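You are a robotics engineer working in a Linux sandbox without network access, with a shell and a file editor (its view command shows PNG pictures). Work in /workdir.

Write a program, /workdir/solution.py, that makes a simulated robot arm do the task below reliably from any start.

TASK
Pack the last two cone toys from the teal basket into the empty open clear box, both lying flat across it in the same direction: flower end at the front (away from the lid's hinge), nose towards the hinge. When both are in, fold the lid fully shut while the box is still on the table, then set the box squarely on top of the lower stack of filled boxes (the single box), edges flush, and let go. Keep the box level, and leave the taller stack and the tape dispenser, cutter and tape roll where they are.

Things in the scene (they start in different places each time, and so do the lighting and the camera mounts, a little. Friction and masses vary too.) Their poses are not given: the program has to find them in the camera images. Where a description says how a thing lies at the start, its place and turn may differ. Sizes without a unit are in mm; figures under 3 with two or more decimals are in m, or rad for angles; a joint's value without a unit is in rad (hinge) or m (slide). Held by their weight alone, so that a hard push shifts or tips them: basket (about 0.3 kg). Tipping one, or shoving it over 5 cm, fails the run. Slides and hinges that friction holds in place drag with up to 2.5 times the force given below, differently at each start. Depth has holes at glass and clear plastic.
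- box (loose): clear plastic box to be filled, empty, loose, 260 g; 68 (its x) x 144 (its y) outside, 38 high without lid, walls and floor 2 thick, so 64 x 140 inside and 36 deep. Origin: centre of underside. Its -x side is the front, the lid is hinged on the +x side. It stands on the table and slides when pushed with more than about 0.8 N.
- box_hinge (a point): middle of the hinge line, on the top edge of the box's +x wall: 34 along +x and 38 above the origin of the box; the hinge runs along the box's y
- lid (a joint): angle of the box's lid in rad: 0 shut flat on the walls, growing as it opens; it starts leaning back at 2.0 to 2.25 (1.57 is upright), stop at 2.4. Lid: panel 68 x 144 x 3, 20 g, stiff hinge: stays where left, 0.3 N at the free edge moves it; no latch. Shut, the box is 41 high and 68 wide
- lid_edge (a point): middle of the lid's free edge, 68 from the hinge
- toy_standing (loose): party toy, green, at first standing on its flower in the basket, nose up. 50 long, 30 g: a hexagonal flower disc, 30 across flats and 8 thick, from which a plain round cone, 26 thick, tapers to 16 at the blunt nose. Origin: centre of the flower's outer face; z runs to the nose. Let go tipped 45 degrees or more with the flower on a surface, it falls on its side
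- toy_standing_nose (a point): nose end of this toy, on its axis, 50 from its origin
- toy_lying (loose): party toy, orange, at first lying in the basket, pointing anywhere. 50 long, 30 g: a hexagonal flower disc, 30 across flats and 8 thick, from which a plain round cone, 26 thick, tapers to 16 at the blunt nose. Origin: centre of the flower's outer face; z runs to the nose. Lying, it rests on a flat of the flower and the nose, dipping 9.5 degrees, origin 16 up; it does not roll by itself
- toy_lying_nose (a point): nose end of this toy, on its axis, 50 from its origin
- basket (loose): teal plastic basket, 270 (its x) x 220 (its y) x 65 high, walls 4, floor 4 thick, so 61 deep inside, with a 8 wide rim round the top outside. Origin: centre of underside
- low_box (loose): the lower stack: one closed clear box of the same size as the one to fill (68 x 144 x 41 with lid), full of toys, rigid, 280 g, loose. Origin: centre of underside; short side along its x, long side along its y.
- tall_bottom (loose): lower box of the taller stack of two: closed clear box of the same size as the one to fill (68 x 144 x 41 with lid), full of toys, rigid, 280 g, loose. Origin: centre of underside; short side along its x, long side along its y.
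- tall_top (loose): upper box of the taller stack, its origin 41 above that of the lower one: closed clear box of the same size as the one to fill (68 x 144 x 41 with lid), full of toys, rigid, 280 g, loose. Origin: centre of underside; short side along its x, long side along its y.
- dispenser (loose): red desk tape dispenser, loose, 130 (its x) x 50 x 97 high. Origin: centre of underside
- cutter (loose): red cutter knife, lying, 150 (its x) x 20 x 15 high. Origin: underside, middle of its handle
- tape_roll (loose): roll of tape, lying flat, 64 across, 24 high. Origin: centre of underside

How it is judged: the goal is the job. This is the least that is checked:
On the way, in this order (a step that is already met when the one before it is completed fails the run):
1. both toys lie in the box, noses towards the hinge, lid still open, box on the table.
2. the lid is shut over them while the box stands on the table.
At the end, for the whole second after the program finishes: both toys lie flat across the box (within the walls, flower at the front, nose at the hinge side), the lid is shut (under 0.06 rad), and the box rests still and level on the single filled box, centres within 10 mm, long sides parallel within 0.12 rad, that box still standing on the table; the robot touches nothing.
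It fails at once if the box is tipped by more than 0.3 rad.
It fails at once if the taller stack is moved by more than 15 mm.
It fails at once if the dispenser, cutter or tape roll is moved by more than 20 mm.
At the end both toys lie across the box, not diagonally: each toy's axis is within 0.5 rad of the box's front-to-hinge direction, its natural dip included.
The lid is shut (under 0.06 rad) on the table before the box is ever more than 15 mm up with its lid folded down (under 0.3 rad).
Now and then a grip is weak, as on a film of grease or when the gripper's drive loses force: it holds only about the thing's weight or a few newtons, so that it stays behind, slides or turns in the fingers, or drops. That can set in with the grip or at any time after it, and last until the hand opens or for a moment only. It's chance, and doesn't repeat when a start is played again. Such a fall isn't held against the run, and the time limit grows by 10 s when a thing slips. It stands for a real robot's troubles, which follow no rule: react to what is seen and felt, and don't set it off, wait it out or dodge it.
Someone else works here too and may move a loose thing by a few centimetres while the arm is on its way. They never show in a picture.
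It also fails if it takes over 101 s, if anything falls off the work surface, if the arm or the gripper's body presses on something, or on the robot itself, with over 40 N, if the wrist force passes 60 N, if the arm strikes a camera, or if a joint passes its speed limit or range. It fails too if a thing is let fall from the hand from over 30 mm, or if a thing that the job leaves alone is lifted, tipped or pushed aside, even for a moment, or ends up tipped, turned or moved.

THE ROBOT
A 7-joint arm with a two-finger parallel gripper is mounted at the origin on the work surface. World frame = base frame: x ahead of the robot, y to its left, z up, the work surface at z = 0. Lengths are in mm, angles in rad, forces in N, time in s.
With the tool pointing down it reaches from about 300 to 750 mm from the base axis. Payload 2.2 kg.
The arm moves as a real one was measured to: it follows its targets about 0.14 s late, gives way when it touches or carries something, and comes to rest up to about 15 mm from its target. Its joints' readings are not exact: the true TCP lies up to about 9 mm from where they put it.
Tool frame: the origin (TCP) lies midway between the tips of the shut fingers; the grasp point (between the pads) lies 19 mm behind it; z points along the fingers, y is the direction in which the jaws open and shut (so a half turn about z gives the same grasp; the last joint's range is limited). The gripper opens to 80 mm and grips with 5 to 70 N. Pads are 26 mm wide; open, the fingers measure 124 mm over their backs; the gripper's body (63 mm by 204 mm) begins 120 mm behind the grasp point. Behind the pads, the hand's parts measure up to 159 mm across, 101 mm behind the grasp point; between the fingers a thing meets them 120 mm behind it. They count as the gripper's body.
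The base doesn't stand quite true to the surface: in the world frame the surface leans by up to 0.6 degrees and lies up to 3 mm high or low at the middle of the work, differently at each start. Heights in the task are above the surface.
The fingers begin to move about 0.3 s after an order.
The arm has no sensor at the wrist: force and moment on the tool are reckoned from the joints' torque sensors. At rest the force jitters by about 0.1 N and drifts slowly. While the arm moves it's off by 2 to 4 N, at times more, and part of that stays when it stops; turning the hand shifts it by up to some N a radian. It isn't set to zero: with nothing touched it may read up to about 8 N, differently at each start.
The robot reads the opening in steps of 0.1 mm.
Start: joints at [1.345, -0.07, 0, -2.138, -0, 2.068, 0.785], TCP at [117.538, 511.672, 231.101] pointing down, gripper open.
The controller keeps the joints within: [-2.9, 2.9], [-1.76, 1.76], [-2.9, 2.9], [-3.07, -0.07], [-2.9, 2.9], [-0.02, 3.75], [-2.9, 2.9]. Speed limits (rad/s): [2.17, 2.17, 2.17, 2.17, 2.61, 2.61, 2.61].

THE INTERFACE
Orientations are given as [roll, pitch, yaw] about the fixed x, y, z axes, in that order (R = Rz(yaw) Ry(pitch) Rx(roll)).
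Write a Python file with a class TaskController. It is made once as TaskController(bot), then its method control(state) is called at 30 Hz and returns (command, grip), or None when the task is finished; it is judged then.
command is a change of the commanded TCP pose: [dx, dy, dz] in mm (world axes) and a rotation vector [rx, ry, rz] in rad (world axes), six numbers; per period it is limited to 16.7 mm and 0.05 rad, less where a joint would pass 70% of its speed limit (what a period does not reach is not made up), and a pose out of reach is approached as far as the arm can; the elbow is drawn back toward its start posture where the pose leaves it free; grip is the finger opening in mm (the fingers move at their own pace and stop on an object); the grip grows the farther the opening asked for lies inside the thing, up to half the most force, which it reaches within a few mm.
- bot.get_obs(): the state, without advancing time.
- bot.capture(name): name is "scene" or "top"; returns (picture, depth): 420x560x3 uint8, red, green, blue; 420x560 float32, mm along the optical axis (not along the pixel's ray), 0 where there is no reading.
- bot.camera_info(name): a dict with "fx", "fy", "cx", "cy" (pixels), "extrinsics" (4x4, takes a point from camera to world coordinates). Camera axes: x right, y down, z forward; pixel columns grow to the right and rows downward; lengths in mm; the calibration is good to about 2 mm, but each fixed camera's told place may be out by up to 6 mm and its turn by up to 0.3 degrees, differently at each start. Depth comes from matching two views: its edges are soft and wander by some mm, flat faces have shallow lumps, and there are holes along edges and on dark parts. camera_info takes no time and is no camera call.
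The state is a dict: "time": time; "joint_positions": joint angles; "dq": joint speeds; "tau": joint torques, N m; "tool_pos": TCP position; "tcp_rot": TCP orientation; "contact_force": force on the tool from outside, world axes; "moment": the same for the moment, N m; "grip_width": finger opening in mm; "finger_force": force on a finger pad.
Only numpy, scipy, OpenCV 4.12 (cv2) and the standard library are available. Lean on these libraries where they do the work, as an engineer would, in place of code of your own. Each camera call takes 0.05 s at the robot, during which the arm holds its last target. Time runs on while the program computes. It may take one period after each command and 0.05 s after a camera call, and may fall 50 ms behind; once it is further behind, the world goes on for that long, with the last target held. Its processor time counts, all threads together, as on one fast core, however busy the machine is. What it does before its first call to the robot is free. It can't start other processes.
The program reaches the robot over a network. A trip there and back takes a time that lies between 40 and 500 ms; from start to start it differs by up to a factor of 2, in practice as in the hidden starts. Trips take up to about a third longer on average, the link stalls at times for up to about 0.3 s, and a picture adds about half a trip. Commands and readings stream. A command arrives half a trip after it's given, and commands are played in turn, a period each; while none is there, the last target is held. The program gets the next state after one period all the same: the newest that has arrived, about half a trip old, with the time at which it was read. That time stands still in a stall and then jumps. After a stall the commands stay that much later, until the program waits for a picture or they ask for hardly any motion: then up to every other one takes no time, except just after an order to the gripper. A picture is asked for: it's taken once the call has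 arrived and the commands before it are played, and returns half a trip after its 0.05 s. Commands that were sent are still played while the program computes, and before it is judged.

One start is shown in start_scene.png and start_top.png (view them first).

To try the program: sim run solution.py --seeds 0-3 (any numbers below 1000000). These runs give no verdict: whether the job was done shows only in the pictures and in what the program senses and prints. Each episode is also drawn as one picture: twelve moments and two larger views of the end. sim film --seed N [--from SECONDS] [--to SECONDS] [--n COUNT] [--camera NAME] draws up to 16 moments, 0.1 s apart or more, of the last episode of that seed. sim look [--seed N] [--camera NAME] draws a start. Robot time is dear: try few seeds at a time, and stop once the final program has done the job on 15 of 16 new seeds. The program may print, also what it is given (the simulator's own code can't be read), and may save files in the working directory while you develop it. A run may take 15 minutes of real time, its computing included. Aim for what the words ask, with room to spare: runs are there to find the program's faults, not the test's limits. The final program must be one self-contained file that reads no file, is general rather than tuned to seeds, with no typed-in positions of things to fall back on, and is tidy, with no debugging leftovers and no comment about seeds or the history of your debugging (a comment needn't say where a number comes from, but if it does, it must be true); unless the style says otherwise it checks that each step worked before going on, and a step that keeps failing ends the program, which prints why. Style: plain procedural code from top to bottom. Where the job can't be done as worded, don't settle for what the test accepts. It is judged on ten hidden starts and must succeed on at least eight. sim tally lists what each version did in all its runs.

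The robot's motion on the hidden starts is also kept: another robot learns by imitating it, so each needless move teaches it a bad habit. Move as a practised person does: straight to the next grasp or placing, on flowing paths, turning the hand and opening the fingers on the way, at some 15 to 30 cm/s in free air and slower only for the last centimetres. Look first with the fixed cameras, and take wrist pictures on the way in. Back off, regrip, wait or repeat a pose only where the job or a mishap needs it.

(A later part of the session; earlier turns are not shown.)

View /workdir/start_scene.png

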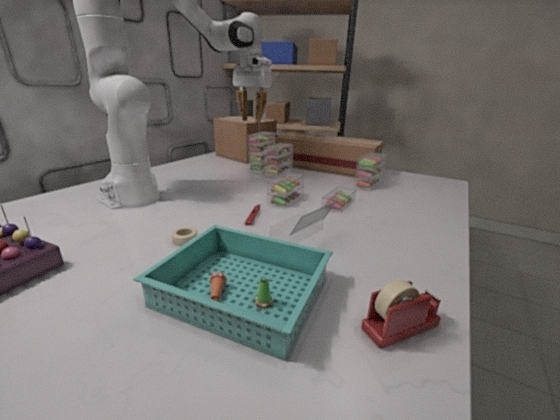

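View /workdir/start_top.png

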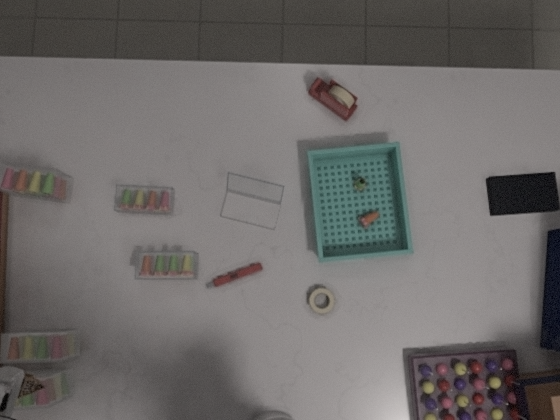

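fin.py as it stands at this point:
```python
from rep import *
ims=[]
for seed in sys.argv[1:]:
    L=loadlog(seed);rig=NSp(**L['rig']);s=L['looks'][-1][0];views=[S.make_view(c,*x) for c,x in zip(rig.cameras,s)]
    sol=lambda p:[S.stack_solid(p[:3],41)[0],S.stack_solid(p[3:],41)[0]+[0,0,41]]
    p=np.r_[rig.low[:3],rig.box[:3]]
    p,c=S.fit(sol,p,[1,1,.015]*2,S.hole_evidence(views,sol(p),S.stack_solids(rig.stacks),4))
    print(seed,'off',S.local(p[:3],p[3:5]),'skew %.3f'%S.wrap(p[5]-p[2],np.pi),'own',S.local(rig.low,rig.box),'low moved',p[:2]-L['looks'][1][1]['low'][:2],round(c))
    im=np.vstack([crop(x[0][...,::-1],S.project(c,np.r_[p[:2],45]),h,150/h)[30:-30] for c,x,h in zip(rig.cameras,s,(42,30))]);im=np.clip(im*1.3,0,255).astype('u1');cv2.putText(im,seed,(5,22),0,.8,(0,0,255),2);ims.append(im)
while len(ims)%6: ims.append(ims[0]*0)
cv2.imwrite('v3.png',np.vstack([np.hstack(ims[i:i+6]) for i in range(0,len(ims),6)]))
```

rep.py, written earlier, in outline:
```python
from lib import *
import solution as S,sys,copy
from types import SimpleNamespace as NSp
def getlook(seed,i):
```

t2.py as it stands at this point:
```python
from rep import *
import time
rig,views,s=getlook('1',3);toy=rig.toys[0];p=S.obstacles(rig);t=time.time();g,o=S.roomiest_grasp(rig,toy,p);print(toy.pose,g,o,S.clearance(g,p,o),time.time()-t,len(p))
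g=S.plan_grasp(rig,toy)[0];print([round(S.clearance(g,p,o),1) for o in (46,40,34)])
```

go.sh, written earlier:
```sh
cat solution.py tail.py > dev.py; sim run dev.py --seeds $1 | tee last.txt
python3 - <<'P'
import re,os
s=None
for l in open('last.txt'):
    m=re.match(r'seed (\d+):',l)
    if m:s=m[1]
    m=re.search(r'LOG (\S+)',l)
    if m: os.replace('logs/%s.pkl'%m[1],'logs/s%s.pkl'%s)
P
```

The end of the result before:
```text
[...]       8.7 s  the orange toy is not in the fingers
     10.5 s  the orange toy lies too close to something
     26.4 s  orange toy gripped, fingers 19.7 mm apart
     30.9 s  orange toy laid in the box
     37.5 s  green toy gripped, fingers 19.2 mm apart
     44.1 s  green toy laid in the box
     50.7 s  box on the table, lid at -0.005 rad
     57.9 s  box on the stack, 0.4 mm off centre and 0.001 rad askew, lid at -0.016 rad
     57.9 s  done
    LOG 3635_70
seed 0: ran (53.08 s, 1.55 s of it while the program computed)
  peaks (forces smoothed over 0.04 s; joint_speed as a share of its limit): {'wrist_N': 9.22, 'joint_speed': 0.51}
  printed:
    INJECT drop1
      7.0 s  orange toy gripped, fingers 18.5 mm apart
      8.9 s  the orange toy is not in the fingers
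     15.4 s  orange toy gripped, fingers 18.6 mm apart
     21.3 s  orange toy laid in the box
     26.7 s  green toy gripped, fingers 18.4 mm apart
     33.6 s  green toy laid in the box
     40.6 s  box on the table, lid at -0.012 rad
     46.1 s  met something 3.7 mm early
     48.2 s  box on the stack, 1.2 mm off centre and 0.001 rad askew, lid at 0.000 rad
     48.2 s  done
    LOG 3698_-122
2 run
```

```bash
cd /workdir && bash go.sh 100-105 | grep -v " obs \|LOG\|printed" && python3 fin.py 100 101 102 103 104 105
```

```text
seed 100: ran (5.67 s, 0.42 s of it while the program computed)
  peaks (forces smoothed over 0.04 s; joint_speed as a share of its limit): {'wrist_N': 2.33, 'joint_speed': 0.37}
      0.0 s  giving up: no single filled box is to be seen
seed 101: ran (45.69 s, 1.23 s of it while the program computed)
  peaks (forces smoothed over 0.04 s; joint_speed as a share of its limit): {'wrist_N': 8.69, 'joint_speed': 0.69}
      7.4 s  orange toy gripped, fingers 19.6 mm apart
     12.8 s  orange toy laid in the box
     16.6 s  the arm fell short of its pose
     19.4 s  green toy gripped, fingers 13.6 mm apart
     25.6 s  green toy laid in the box
     32.6 s  the arm fell short of its pose
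     33.4 s  box on the table, lid at -0.002 rad
     38.7 s  met something 3.4 mm early
     40.8 s  box on the stack, 2.3 mm off centre and -0.009 rad askew, lid at 0.007 rad
     40.8 s  done
seed 102: ran (43.43 s, 1.46 s of it while the program computed)
  peaks (forces smoothed over 0.04 s; joint_speed as a share of its limit): {'wrist_N': 7.34, 'joint_speed': 0.5}; upsets: ['box was moved 26 mm at 2.8 s']
      7.4 s  orange toy gripped, fingers 19.2 mm apart
     12.3 s  orange toy laid in the box
     17.9 s  green toy gripped, fingers 17.6 mm apart
     24.2 s  green toy laid in the box
     31.1 s  box on the table, lid at 0.018 rad
     38.8 s  box on the stack, 1.7 mm off centre and -0.001 rad askew, lid at -0.008 rad
     38.8 s  done
seed 103: ran (44.28 s, 1.38 s of it while the program computed)
  peaks (forces smoothed over 0.04 s; joint_speed as a share of its limit): {'wrist_N': 7.26, 'joint_speed': 0.51}; upsets: ['box was moved 18 mm at 2.8 s']
      6.8 s  orange toy gripped, fingers 18.7 mm apart
     12.0 s  orange toy laid in the box
     18.5 s  green toy gripped, fingers 18.1 mm apart
     25.0 s  green toy laid in the box
     31.6 s  box on the table, lid at -0.002 rad
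     39.6 s  box on the stack, 0.6 mm off centre and -0.004 rad askew, lid at -0.005 rad
     39.6 s  done
seed 104: ran (41.38 s, 1.21 s of it while the program computed)
  peaks (forces smoothed over 0.04 s; joint_speed as a share of its limit): {'wrist_N': 8.81, 'joint_speed': 0.53}
      6.8 s  orange toy gripped, fingers 19.5 mm apart
     11.2 s  orange toy laid in the box
     16.7 s  green toy gripped, fingers 18.8 mm apart
     22.2 s  green toy laid in the box
     28.8 s  box on the table, lid at 0.011 rad
     34.8 s  met something 3.9 mm early
     36.7 s  box on the stack, 1.9 mm off centre and -0.008 rad askew, lid at 0.013 rad
     36.7 s  done
seed 105: ran (44.65 s, 1.34 s of it while the program computed)
  peaks (forces smoothed over 0.04 s; joint_speed as a share of its limit): {'wrist_N': 8.7, 'joint_speed': 0.5}; upsets: ['box was moved 29 mm at 3.2 s']
      7.4 s  orange toy gripped, fingers 18.7 mm apart
     12.8 s  orange toy laid in the box
     19.5 s  green toy gripped, fingers 16.1 mm apart
     26.2 s  green toy laid in the box
     33.2 s  box on the table, lid at 0.000 rad
     38.5 s  met something 2.6 mm early
     40.5 s  box on the stack, 0.5 mm off centre and -0.007 rad askew, lid at -0.008 rad
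     40.5 s  done
seed 100 drawn, picture: /workdir/pics/film_51_100.png
seed 101 drawn, picture: /workdir/pics/film_51_101.png
seed 102 drawn, picture: /workdir/pics/film_51_102.png
seed 103 drawn, picture: /workdir/pics/film_51_103.png
seed 104 drawn, picture: /workdir/pics/film_51_104.png
seed 105 drawn, picture: /workdir/pics/film_51_105.png
6 run
Traceback (most recent call last):
  File "/workdir/fin.py", line 7, in <module>
    p,c=S.fit(sol,p,[1,1,.015]*2,S.hole_evidence(views,sol(p),S.stack_solids(rig.stacks),4))
                                                                             ^^^^^^^^^^
AttributeError: 'types.SimpleNamespace' object has no attribute 'stacks'
```

```bash
cd /workdir && python3 fin.py 101 102 103 104 105; cat > t2.py <<'P'
from rep import *
L=loadlog('100');s=L['looks'][0][0];cams=L['rig']['cameras'];views=[S.make_view(c,*x) for c,x in zip(cams,s)]
st,wh=S.find_stacks(views[0]);print(np.array(st),wh)
o=[]
for v,x in zip(views,s):
    r=[]
    for im in (x[0][...,::-1],np.dstack([v.holes*255]*3)):
        im=cv2.resize(np.ascontiguousarray(im),None,fx=1.7,fy=1.7)
        for q in S.stack_solids(st): cv2.polylines(im,[(cv2.convexHull(S.project(v.camera,q))[:,0]*1.7).round().astype('i4')],True,(0,255,0),1)
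        r.append(im)
    o.append(np.hstack(r))
cv2.imwrite('v4.png',np.vstack(o))
P
python3 t2.py; python3 show.py 101 o
```

View /workdir/v4.png

View /workdir/v.png

View /workdir/v2.png

View /workdir/v3.png

```text
101 off [ 1.44 -2.4 ] skew -0.003 own [ 1.54 -1.69] low moved [0.4  0.57] 43
102 off [ 1.09 -2.35] skew 0.009 own [ 1.31 -1.13] low moved [0.49 0.67] 38
103 off [0.8  0.25] skew 0.000 own [0.64 0.09] low moved [0.37 0.04] 45
104 off [ 0.75 -0.25] skew -0.001 own [ 0.94 -1.6 ] low moved [0.09 0.1 ] 36
105 off [ 0.32 -0.79] skew 0.002 own [ 0.43 -0.25] low moved [0.16 0.33] 41
[[620.87 613.85  -0.13 164.  ]
 [618.81 297.92   0.02  81.61]
 [208.32 579.78   0.05 164.  ]
 [ 88.75 566.75   0.75 164.  ]] [np.False_, np.True_, np.False_, np.False_]
delay 5
```

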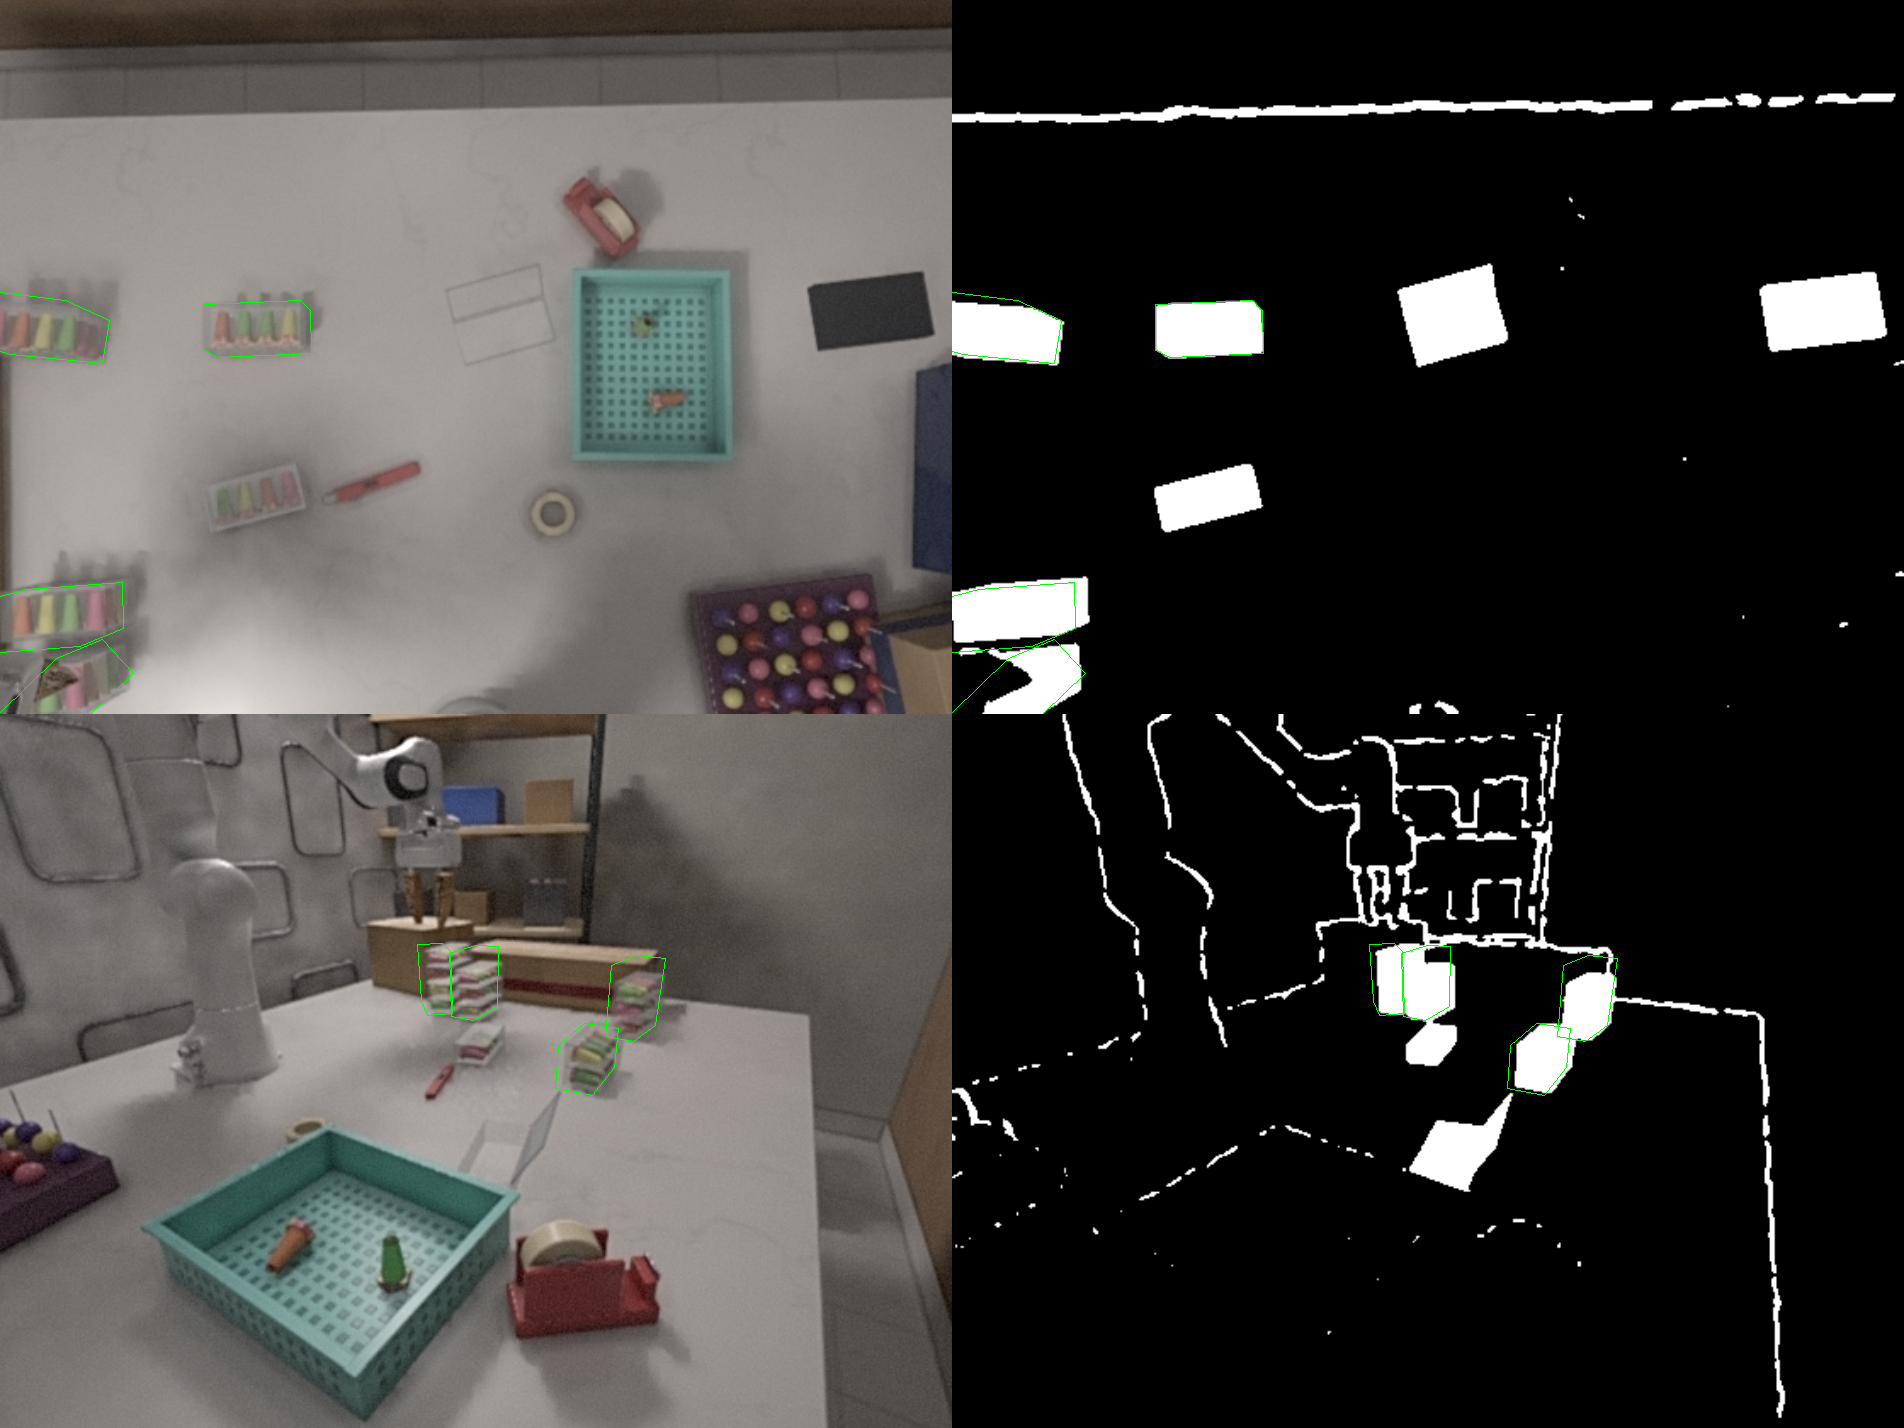

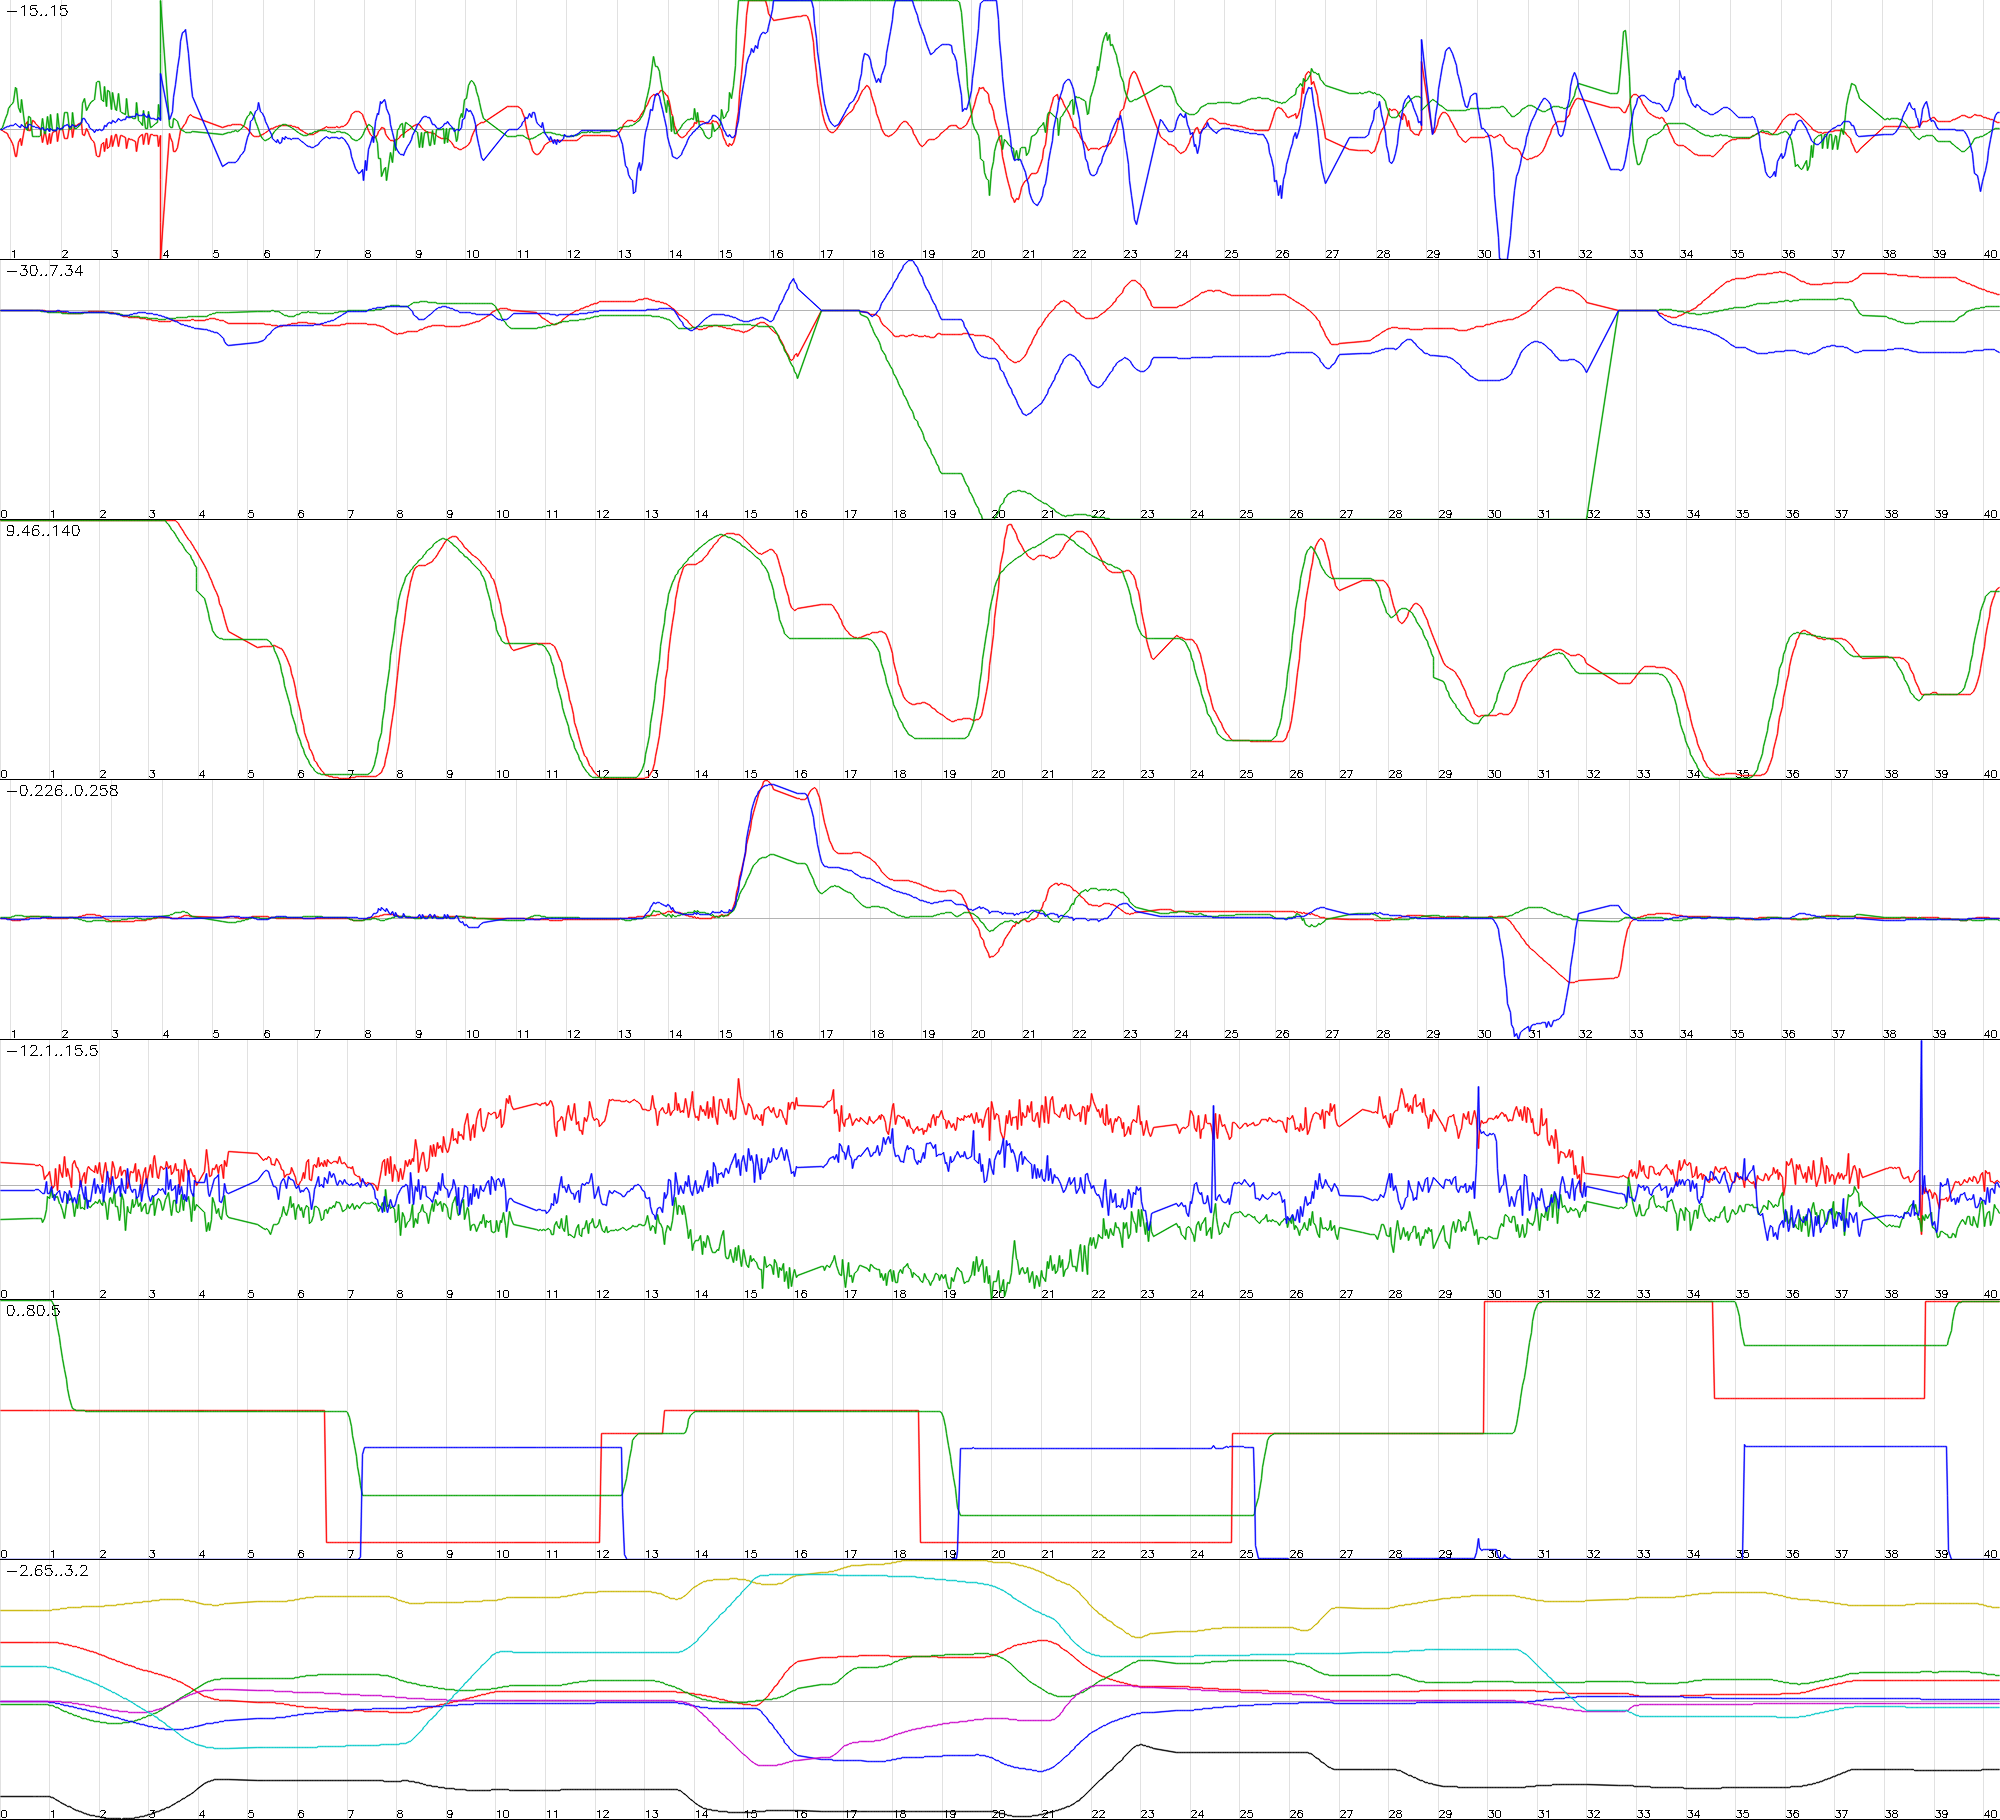

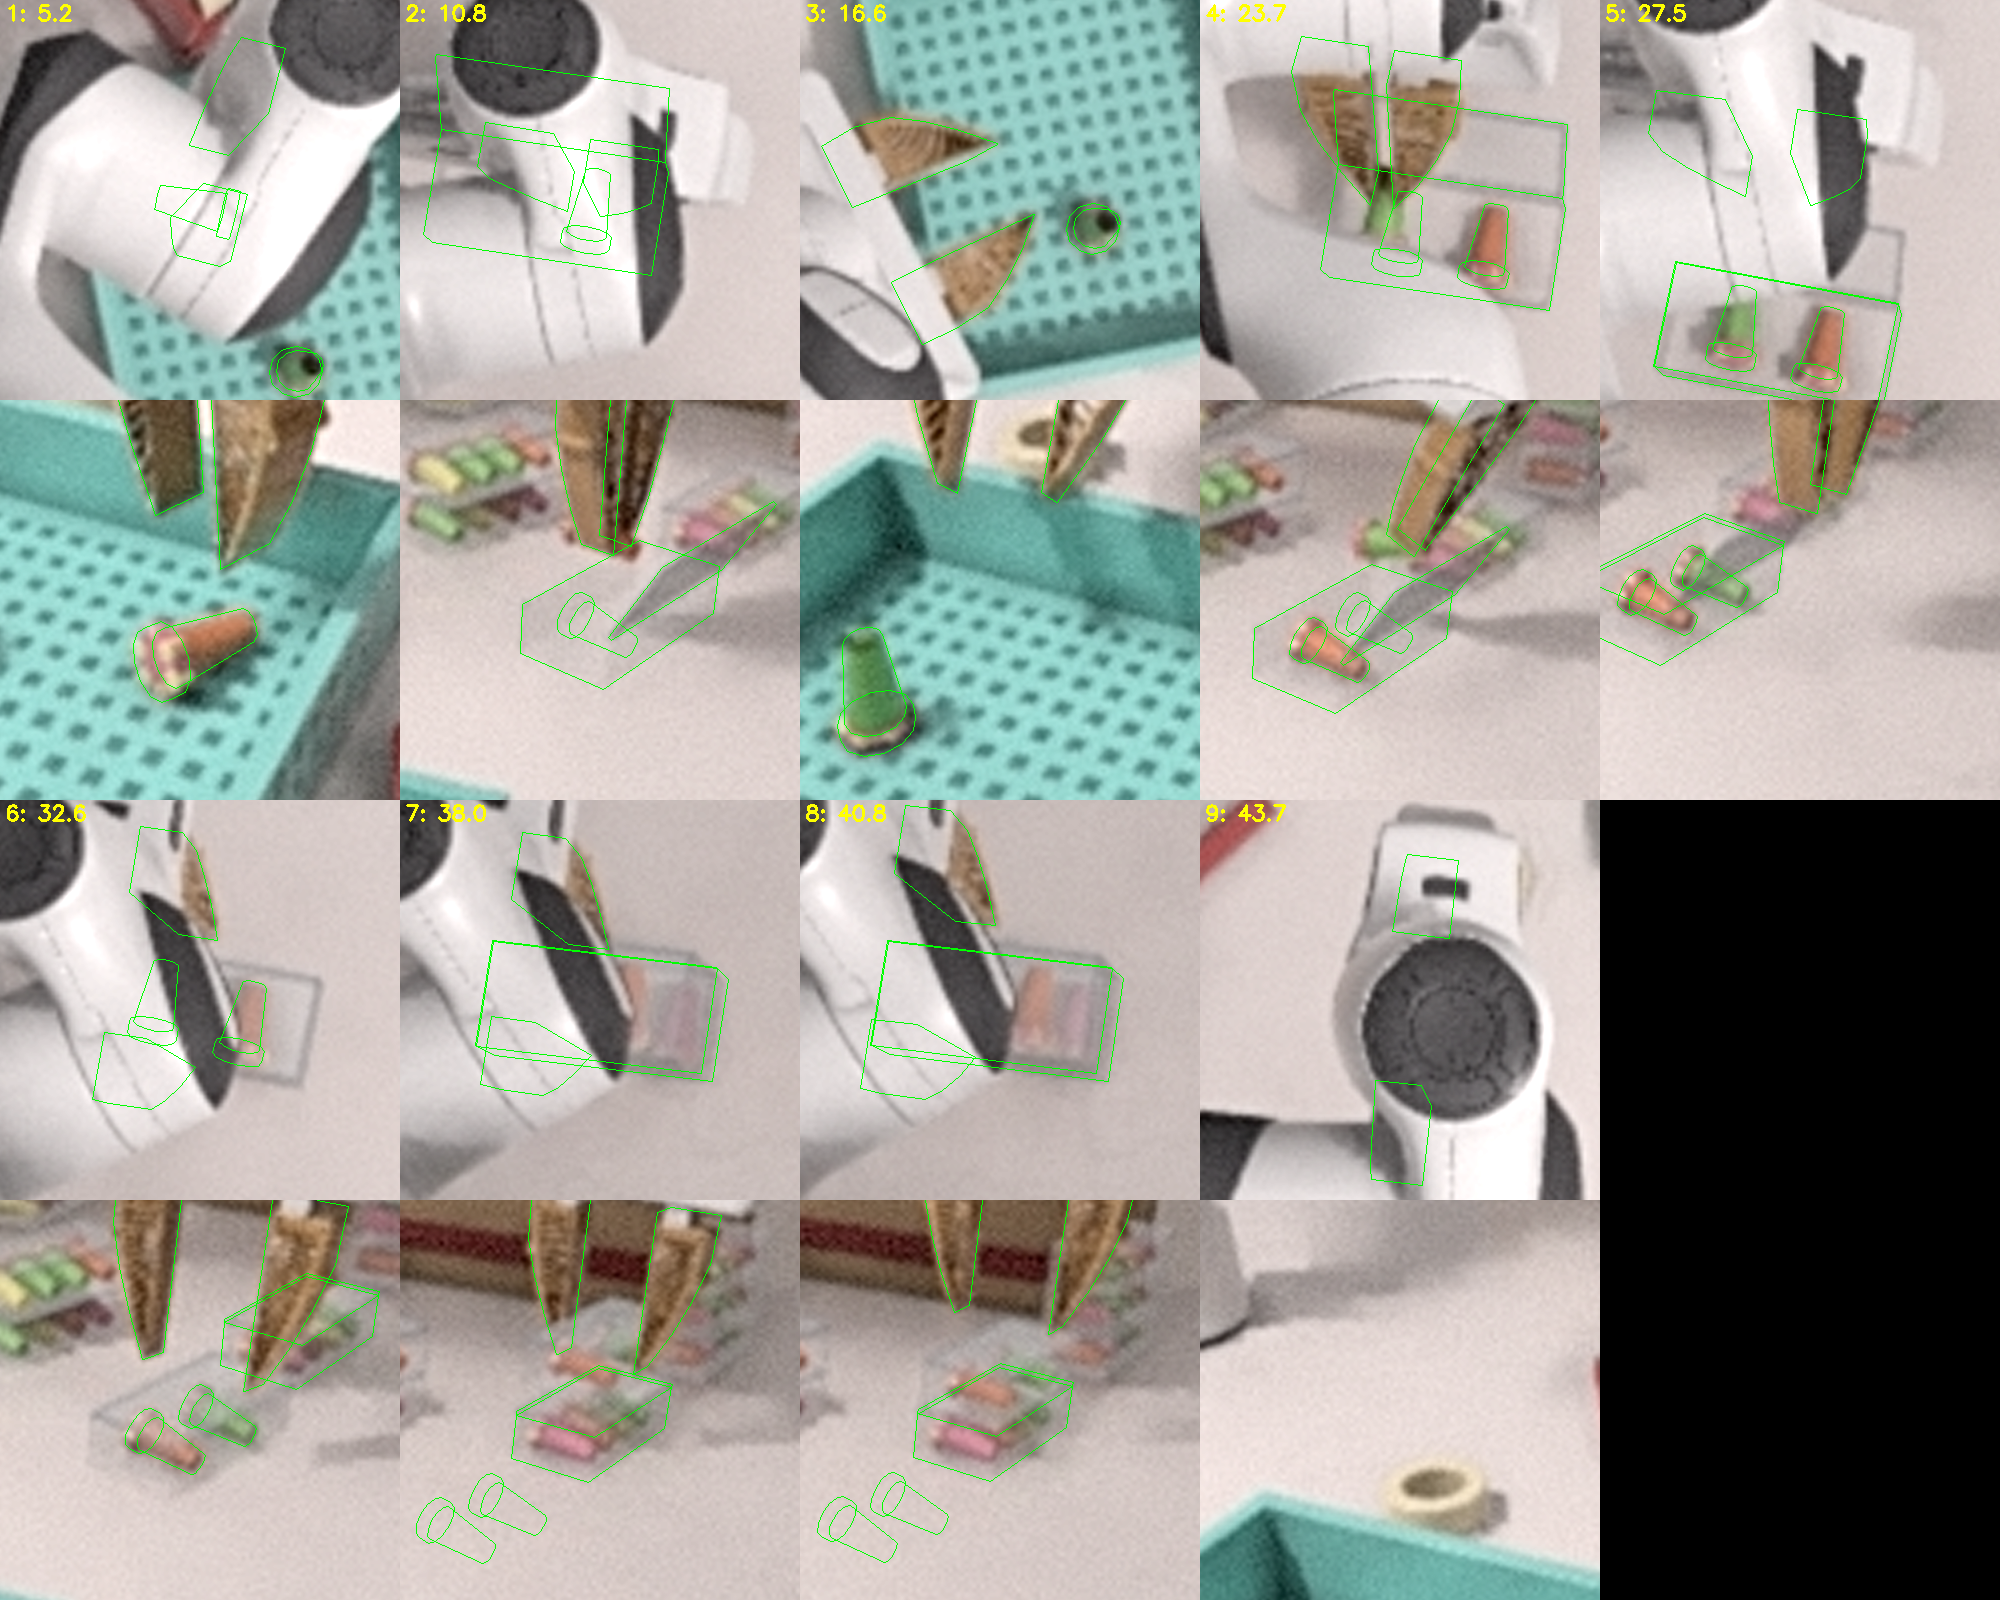

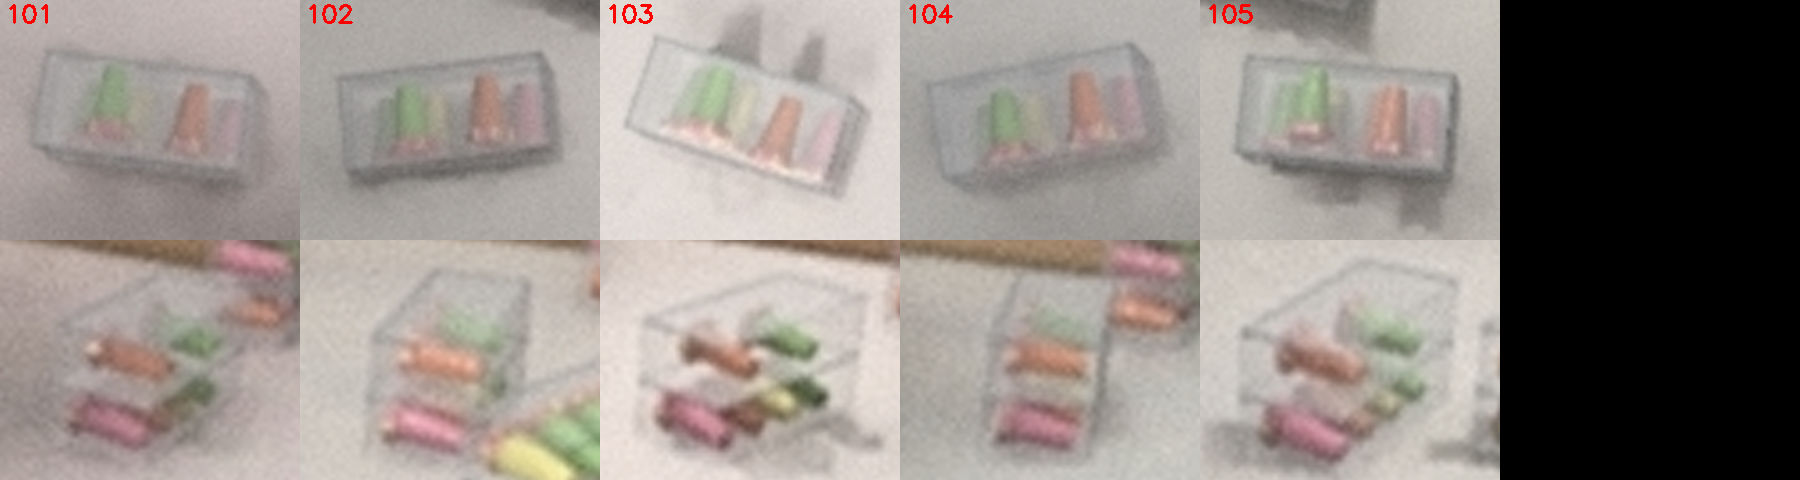

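```bash
cd /workdir && ls; cat lib.py; cat grab*.py | head -40; cat > t3.py <<'P'
from rep import *
L=loadlog('101');rig,views,s=getlook('101',2);rig.toys=L['looks'][3][1]['toys'];rig.box=L['looks'][3][1]['box']
l=[l for l in L['log'] if l[0]['time']<13][-1];rig.pose=l[1];rig.joints=l[0]['joint_positions'];toy=rig.toys[1];print(toy.pose,rig.box,rig.pose,L['looks'][3][1]['pose'])
points=S.obstacles(rig)
for yaw in rig.box[2]+np.arange(-3,3.01,.3):
    g=S.standing_grasp(toy,yaw);j=S.joint_path(rig,np.r_[np.linspace(rig.pose,g,12),[g]*7],10)
    print('%.2f'%yaw,'clear %.0f'%S.clearance(g,points),'t %.1f'%S.joint_time(j).sum(),'margin %.2f'%np.minimum(j-S.JOINT_MIN,S.JOINT_MAX-j).min(),j[11],j[-1],'%.2f'%j[:,5].max())
P
python3 t3.py
```

```text
a1.py
a2.py
a3.py
a4.py
a5.py
a6.py
cal.pkl
cal.py
data
dev.py
dev_inject.py
ed1.py
ed2.py
ed3.py
ed4.py
edlib.py
ex1.pkl
ex1.py
fin.py
go.sh
goi.sh
grab.py
idn.py
idn2.py
idn3.py
idn4.py
idn5.py
inj.py
last.txt
lib.py
logs
m_scene.png
m_top.png
p2.py
pics
plant.py
rep.py
show.py
sol_v4.py
solution.py
start_scene.png
start_top.png
t2.py
t_free.py
t_survey.py
tail.py
v.png
v2.png
v3.png
v4.png
v_lin.png
v_nl.png
va.png
vb.png
vis0.py
x.npy
import numpy as np, pickle, glob, cv2
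def load(k): return pickle.load(open(glob.glob('/workdir/data/g%d_*.pkl'%k)[0],'rb'))
def cloud(dep,info):
    v,u=np.mgrid[:420,:560]
    P=np.dstack([(u-info['cx'])/info['fx']*dep,(v-info['cy'])/info['fy']*dep,dep])
    E=info['extrinsics']; return P@E[:3,:3].T+E[:3,3]
def up(im,s): return cv2.resize(im,None,fx=s,fy=s,interpolation=cv2.INTER_CUBIC)
def proj(P,info):
    E=info['extrinsics'];c=(np.asarray(P,float)-E[:3,3])@E[:3,:3]
    return np.stack([c[...,0]/c[...,2]*info['fx']+info['cx'],c[...,1]/c[...,2]*info['fy']+info['cy']],-1)
def crop(im,c,h,s,inter=cv2.INTER_CUBIC):
    M=np.array([[s,0,-(c[0]-h)*s],[0,s,-(c[1]-h)*s]],float);return cv2.warpAffine(im,M,(int(2*h*s),int(2*h*s)),flags=inter)
from scipy.spatial.transform import Rotation as Rot
DH=[(0,333,0),(0,0,-1),(0,316,1),(82.5,0,1),(-82.5,384,-1),(0,0,1),(88,0,1)]
def frames(q):
    T=np.eye(4);o=[]
    for (a,d,al),t in zip(DH,q):
        ca,sa=(1,0) if al==0 else (0,al);c,s=np.cos(t),np.sin(t)
        T=T@np.array([[c,-s,0,a],[s*ca,c*ca,-sa,-sa*d],[s*sa,c*sa,ca,ca*d],[0,0,0,1]]);o.append(T)
    return np.array(o)
def plot(series,fn,W=1800,H=260):
    o=[]
    for t,Y in series:
        im=np.full((H,W,3),255,'uint8');Y=np.array(Y).reshape(len(t),-1);lo,hi=Y.min(),Y.max()+1e-9
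        for s in range(int(t[0]),int(t[-1])+1):
            x=int((s-t[0])/(t[-1]-t[0])*(W-1));cv2.line(im,(x,0),(x,H),(225,225,225));cv2.putText(im,str(s),(x,H-3),0,.35,(0,0,0))
        y0=int((hi)/(hi-lo)*(H-1));cv2.line(im,(0,y0),(W,y0),(180,180,180))
        for k in range(Y.shape[1]):
            p=np.c_[(t-t[0])/(t[-1]-t[0])*(W-1),(hi-Y[:,k])/(hi-lo)*(H-1)].astype('int32')
            cv2.polylines(im,[p],False,[(0,0,255),(0,160,0),(255,0,0),(0,0,0),(200,0,200),(0,180,200),(200,200,0)][k],1,cv2.LINE_AA)
        cv2.putText(im,'%.3g..%.3g'%(lo,hi),(5,15),0,.5,(0,0,0));im[-1]=0;o.append(im)
    cv2.imwrite(fn,np.vstack(o))
TOOL=np.eye(4);TOOL[2,3]=312.3;TOOL[:3,:3]=Rot.from_euler('z',-.785).as_matrix()
def fkj(q):
    F=frames(q);T=F[-1]@TOOL;z=F[:,:3,2]
    return T,np.vstack([np.cross(z,T[:3,3]-F[:,:3,3]).T,z.T])
import gzip
def loadlog(seed):
    f='logs/s%s.pkl'%seed
    try: L=pickle.load(gzip.open(f))
    except gzip.BadGzipFile: return pickle.load(open(f,'rb'))
    L['looks']=[([(p,d.astype('f4')/16,st) for p,d,st in s],r) for s,r in L['looks']];return L
import numpy as np, pickle, time, os
class TaskController:
    def __init__(s,bot):
        s.bot=bot
    def control(s,st):
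        b=s.bot; d={'st':st}
        print(st)
        for n in ('top','scene'):
            d[n+'_info']=b.camera_info(n); d[n]=[]
            for i in range(3):
                d[n].append(b.capture(n)); print(b.get_obs()['time'])
            print(d[n+'_info'])
        k=len(os.listdir('/workdir/data'))
        pickle.dump(d,open('/workdir/data/g%d_%d.pkl'%(k,os.getpid()),'wb'))
        print('saved',k,os.getpid())
        return None
[ 506.61 -298.49    0.  ] [597.67 149.43  -0.14   2.08] [598.36 115.91  17.85  -0.14   0.  ] [ 507.55 -316.92   80.14   -1.34    1.  ]
-3.14 clear 8 t 11.1 margin -0.61 [-0.28  1.51 -0.41 -0.33 -0.    0.89  3.37] [-0.23  1.72 -0.71  0.05  0.23  0.74  3.31] 2.77
-2.84 clear 8 t 3.2 margin -0.34 [-0.03  1.25 -0.48 -0.9  -0.12  1.27  3.21] [-0.16  1.4  -0.35 -0.54 -0.24  1.1   3.24] 2.80
-2.54 clear 9 t 2.7 margin -0.29 [ 0.17  1.07 -0.54 -1.32 -0.24  1.6   3.11] [ 0.02  1.04 -0.35 -1.24 -0.41  1.54  3.19] 2.83
-2.24 clear 8 t 2.4 margin -0.25 [ 0.35  0.93 -0.62 -1.66 -0.38  1.92  3.05] [ 0.18  0.87 -0.43 -1.62 -0.55  1.86  3.15] 2.89
-1.94 clear 8 t 2.2 margin -0.24 [ 0.56  0.86 -0.78 -1.97 -0.5   2.27  3.01] [ 0.35  0.75 -0.56 -1.93 -0.73  2.17  3.14] 2.95
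-1.64 clear 8 t 2.2 margin -0.14 [ 0.87  1.01 -1.06 -2.24 -0.39  2.72  2.84] [ 0.74  0.86 -0.97 -2.2  -0.71  2.63  3.04] 3.08
-1.34 clear 8 t 2.1 margin 0.41 [ 1.01  1.2  -1.11 -2.47  0.06  3.2   2.38] [ 1.01  1.2  -1.11 -2.46  0.07  3.19  2.36] 3.34
-1.04 clear 2 t 2.2 margin 0.04 [ 0.8   1.08 -0.92 -2.57  0.38  3.7   1.82] [ 0.74  1.03 -0.85 -2.54  0.51  3.71  1.66] 3.71
-0.74 clear -3 t 2.0 margin -0.44 [ 0.25  0.85 -0.59 -2.6   0.22  4.17  1.34] [ 0.05  0.78 -0.4  -2.57  0.28  4.19  1.15] 4.19
-0.44 clear -2 t 1.9 margin -0.58 [-0.34  0.76 -0.28 -2.57 -0.2   4.33  0.97] [-0.61  0.73 -0.01 -2.57 -0.17  4.29  0.76] 4.33
-0.14 clear -1 t 2.0 margin -0.43 [-0.94  0.74  0.06 -2.48 -0.7   4.18  0.69] [-1.24  0.77  0.36 -2.51 -0.64  4.05  0.47] 4.18
0.16 clear 6 t 2.6 margin 0.03 [-1.76  0.97  0.67 -2.31 -1.31  3.62  0.57] [-1.91  1.12  0.81 -2.3  -1.38  3.44  0.54] 3.72
0.46 clear 1 t 3.5 margin 0.30 [-2.19  1.41  1.14 -2.31 -0.61  2.83 -0.53] [-2.06  1.18  1.12 -2.33 -0.01  2.91 -0.93] 3.45
0.76 clear -2 t 3.5 margin 0.42 [-2.01  1.24  1.13 -2.1  -0.13  2.49 -1.  ] [-1.74  0.9   0.9  -2.06  0.49  2.42 -1.39] 3.33
1.06 clear -2 t 3.4 margin 0.52 [-1.7   1.06  0.92 -1.8   0.15  2.11 -1.3 ] [-1.38  0.85  0.55 -1.75  0.55  2.   -1.53] 3.20
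1.36 clear 1 t 3.4 margin 0.57 [-1.36  1.04  0.64 -1.46  0.22  1.73 -1.48] [-1.15  0.98  0.39 -1.4   0.45  1.66 -1.6 ] 3.12
1.66 clear 8 t 3.7 margin 0.54 [-1.1   1.16  0.47 -1.08  0.18  1.4  -1.62] [-0.98  1.2   0.31 -0.92  0.33  1.31 -1.67] 3.06
1.96 clear 8 t 9.5 margin -0.52 [-0.88  1.36  0.38 -0.62  0.09  1.06 -1.76] [-0.8   1.52  0.27 -0.29  0.2   0.91 -1.78] 3.02
2.26 clear 3 t 13.8 margin -0.56 [-0.63  1.71  0.29  0.11 -0.02  0.63 -1.95] [-0.75  1.3   0.25 -0.72  0.26  1.05 -1.97] 2.96
2.56 clear -14 t 32.3 margin -8.30 [ 0.04  3.39  0.11  3.36 -0.18 -0.9  -2.3 ] [ 0.73  2.21 -0.85 -3.2   2.88  0.65 -0.68] 2.94
2.86 clear 3 t 26.0 margin -4.41 [-0.69  0.69  0.13 -1.81 -0.2   1.44 -2.43] [-1.4   5.72 -4.67  1.96 -1.79  1.96  0.34] 2.92
```

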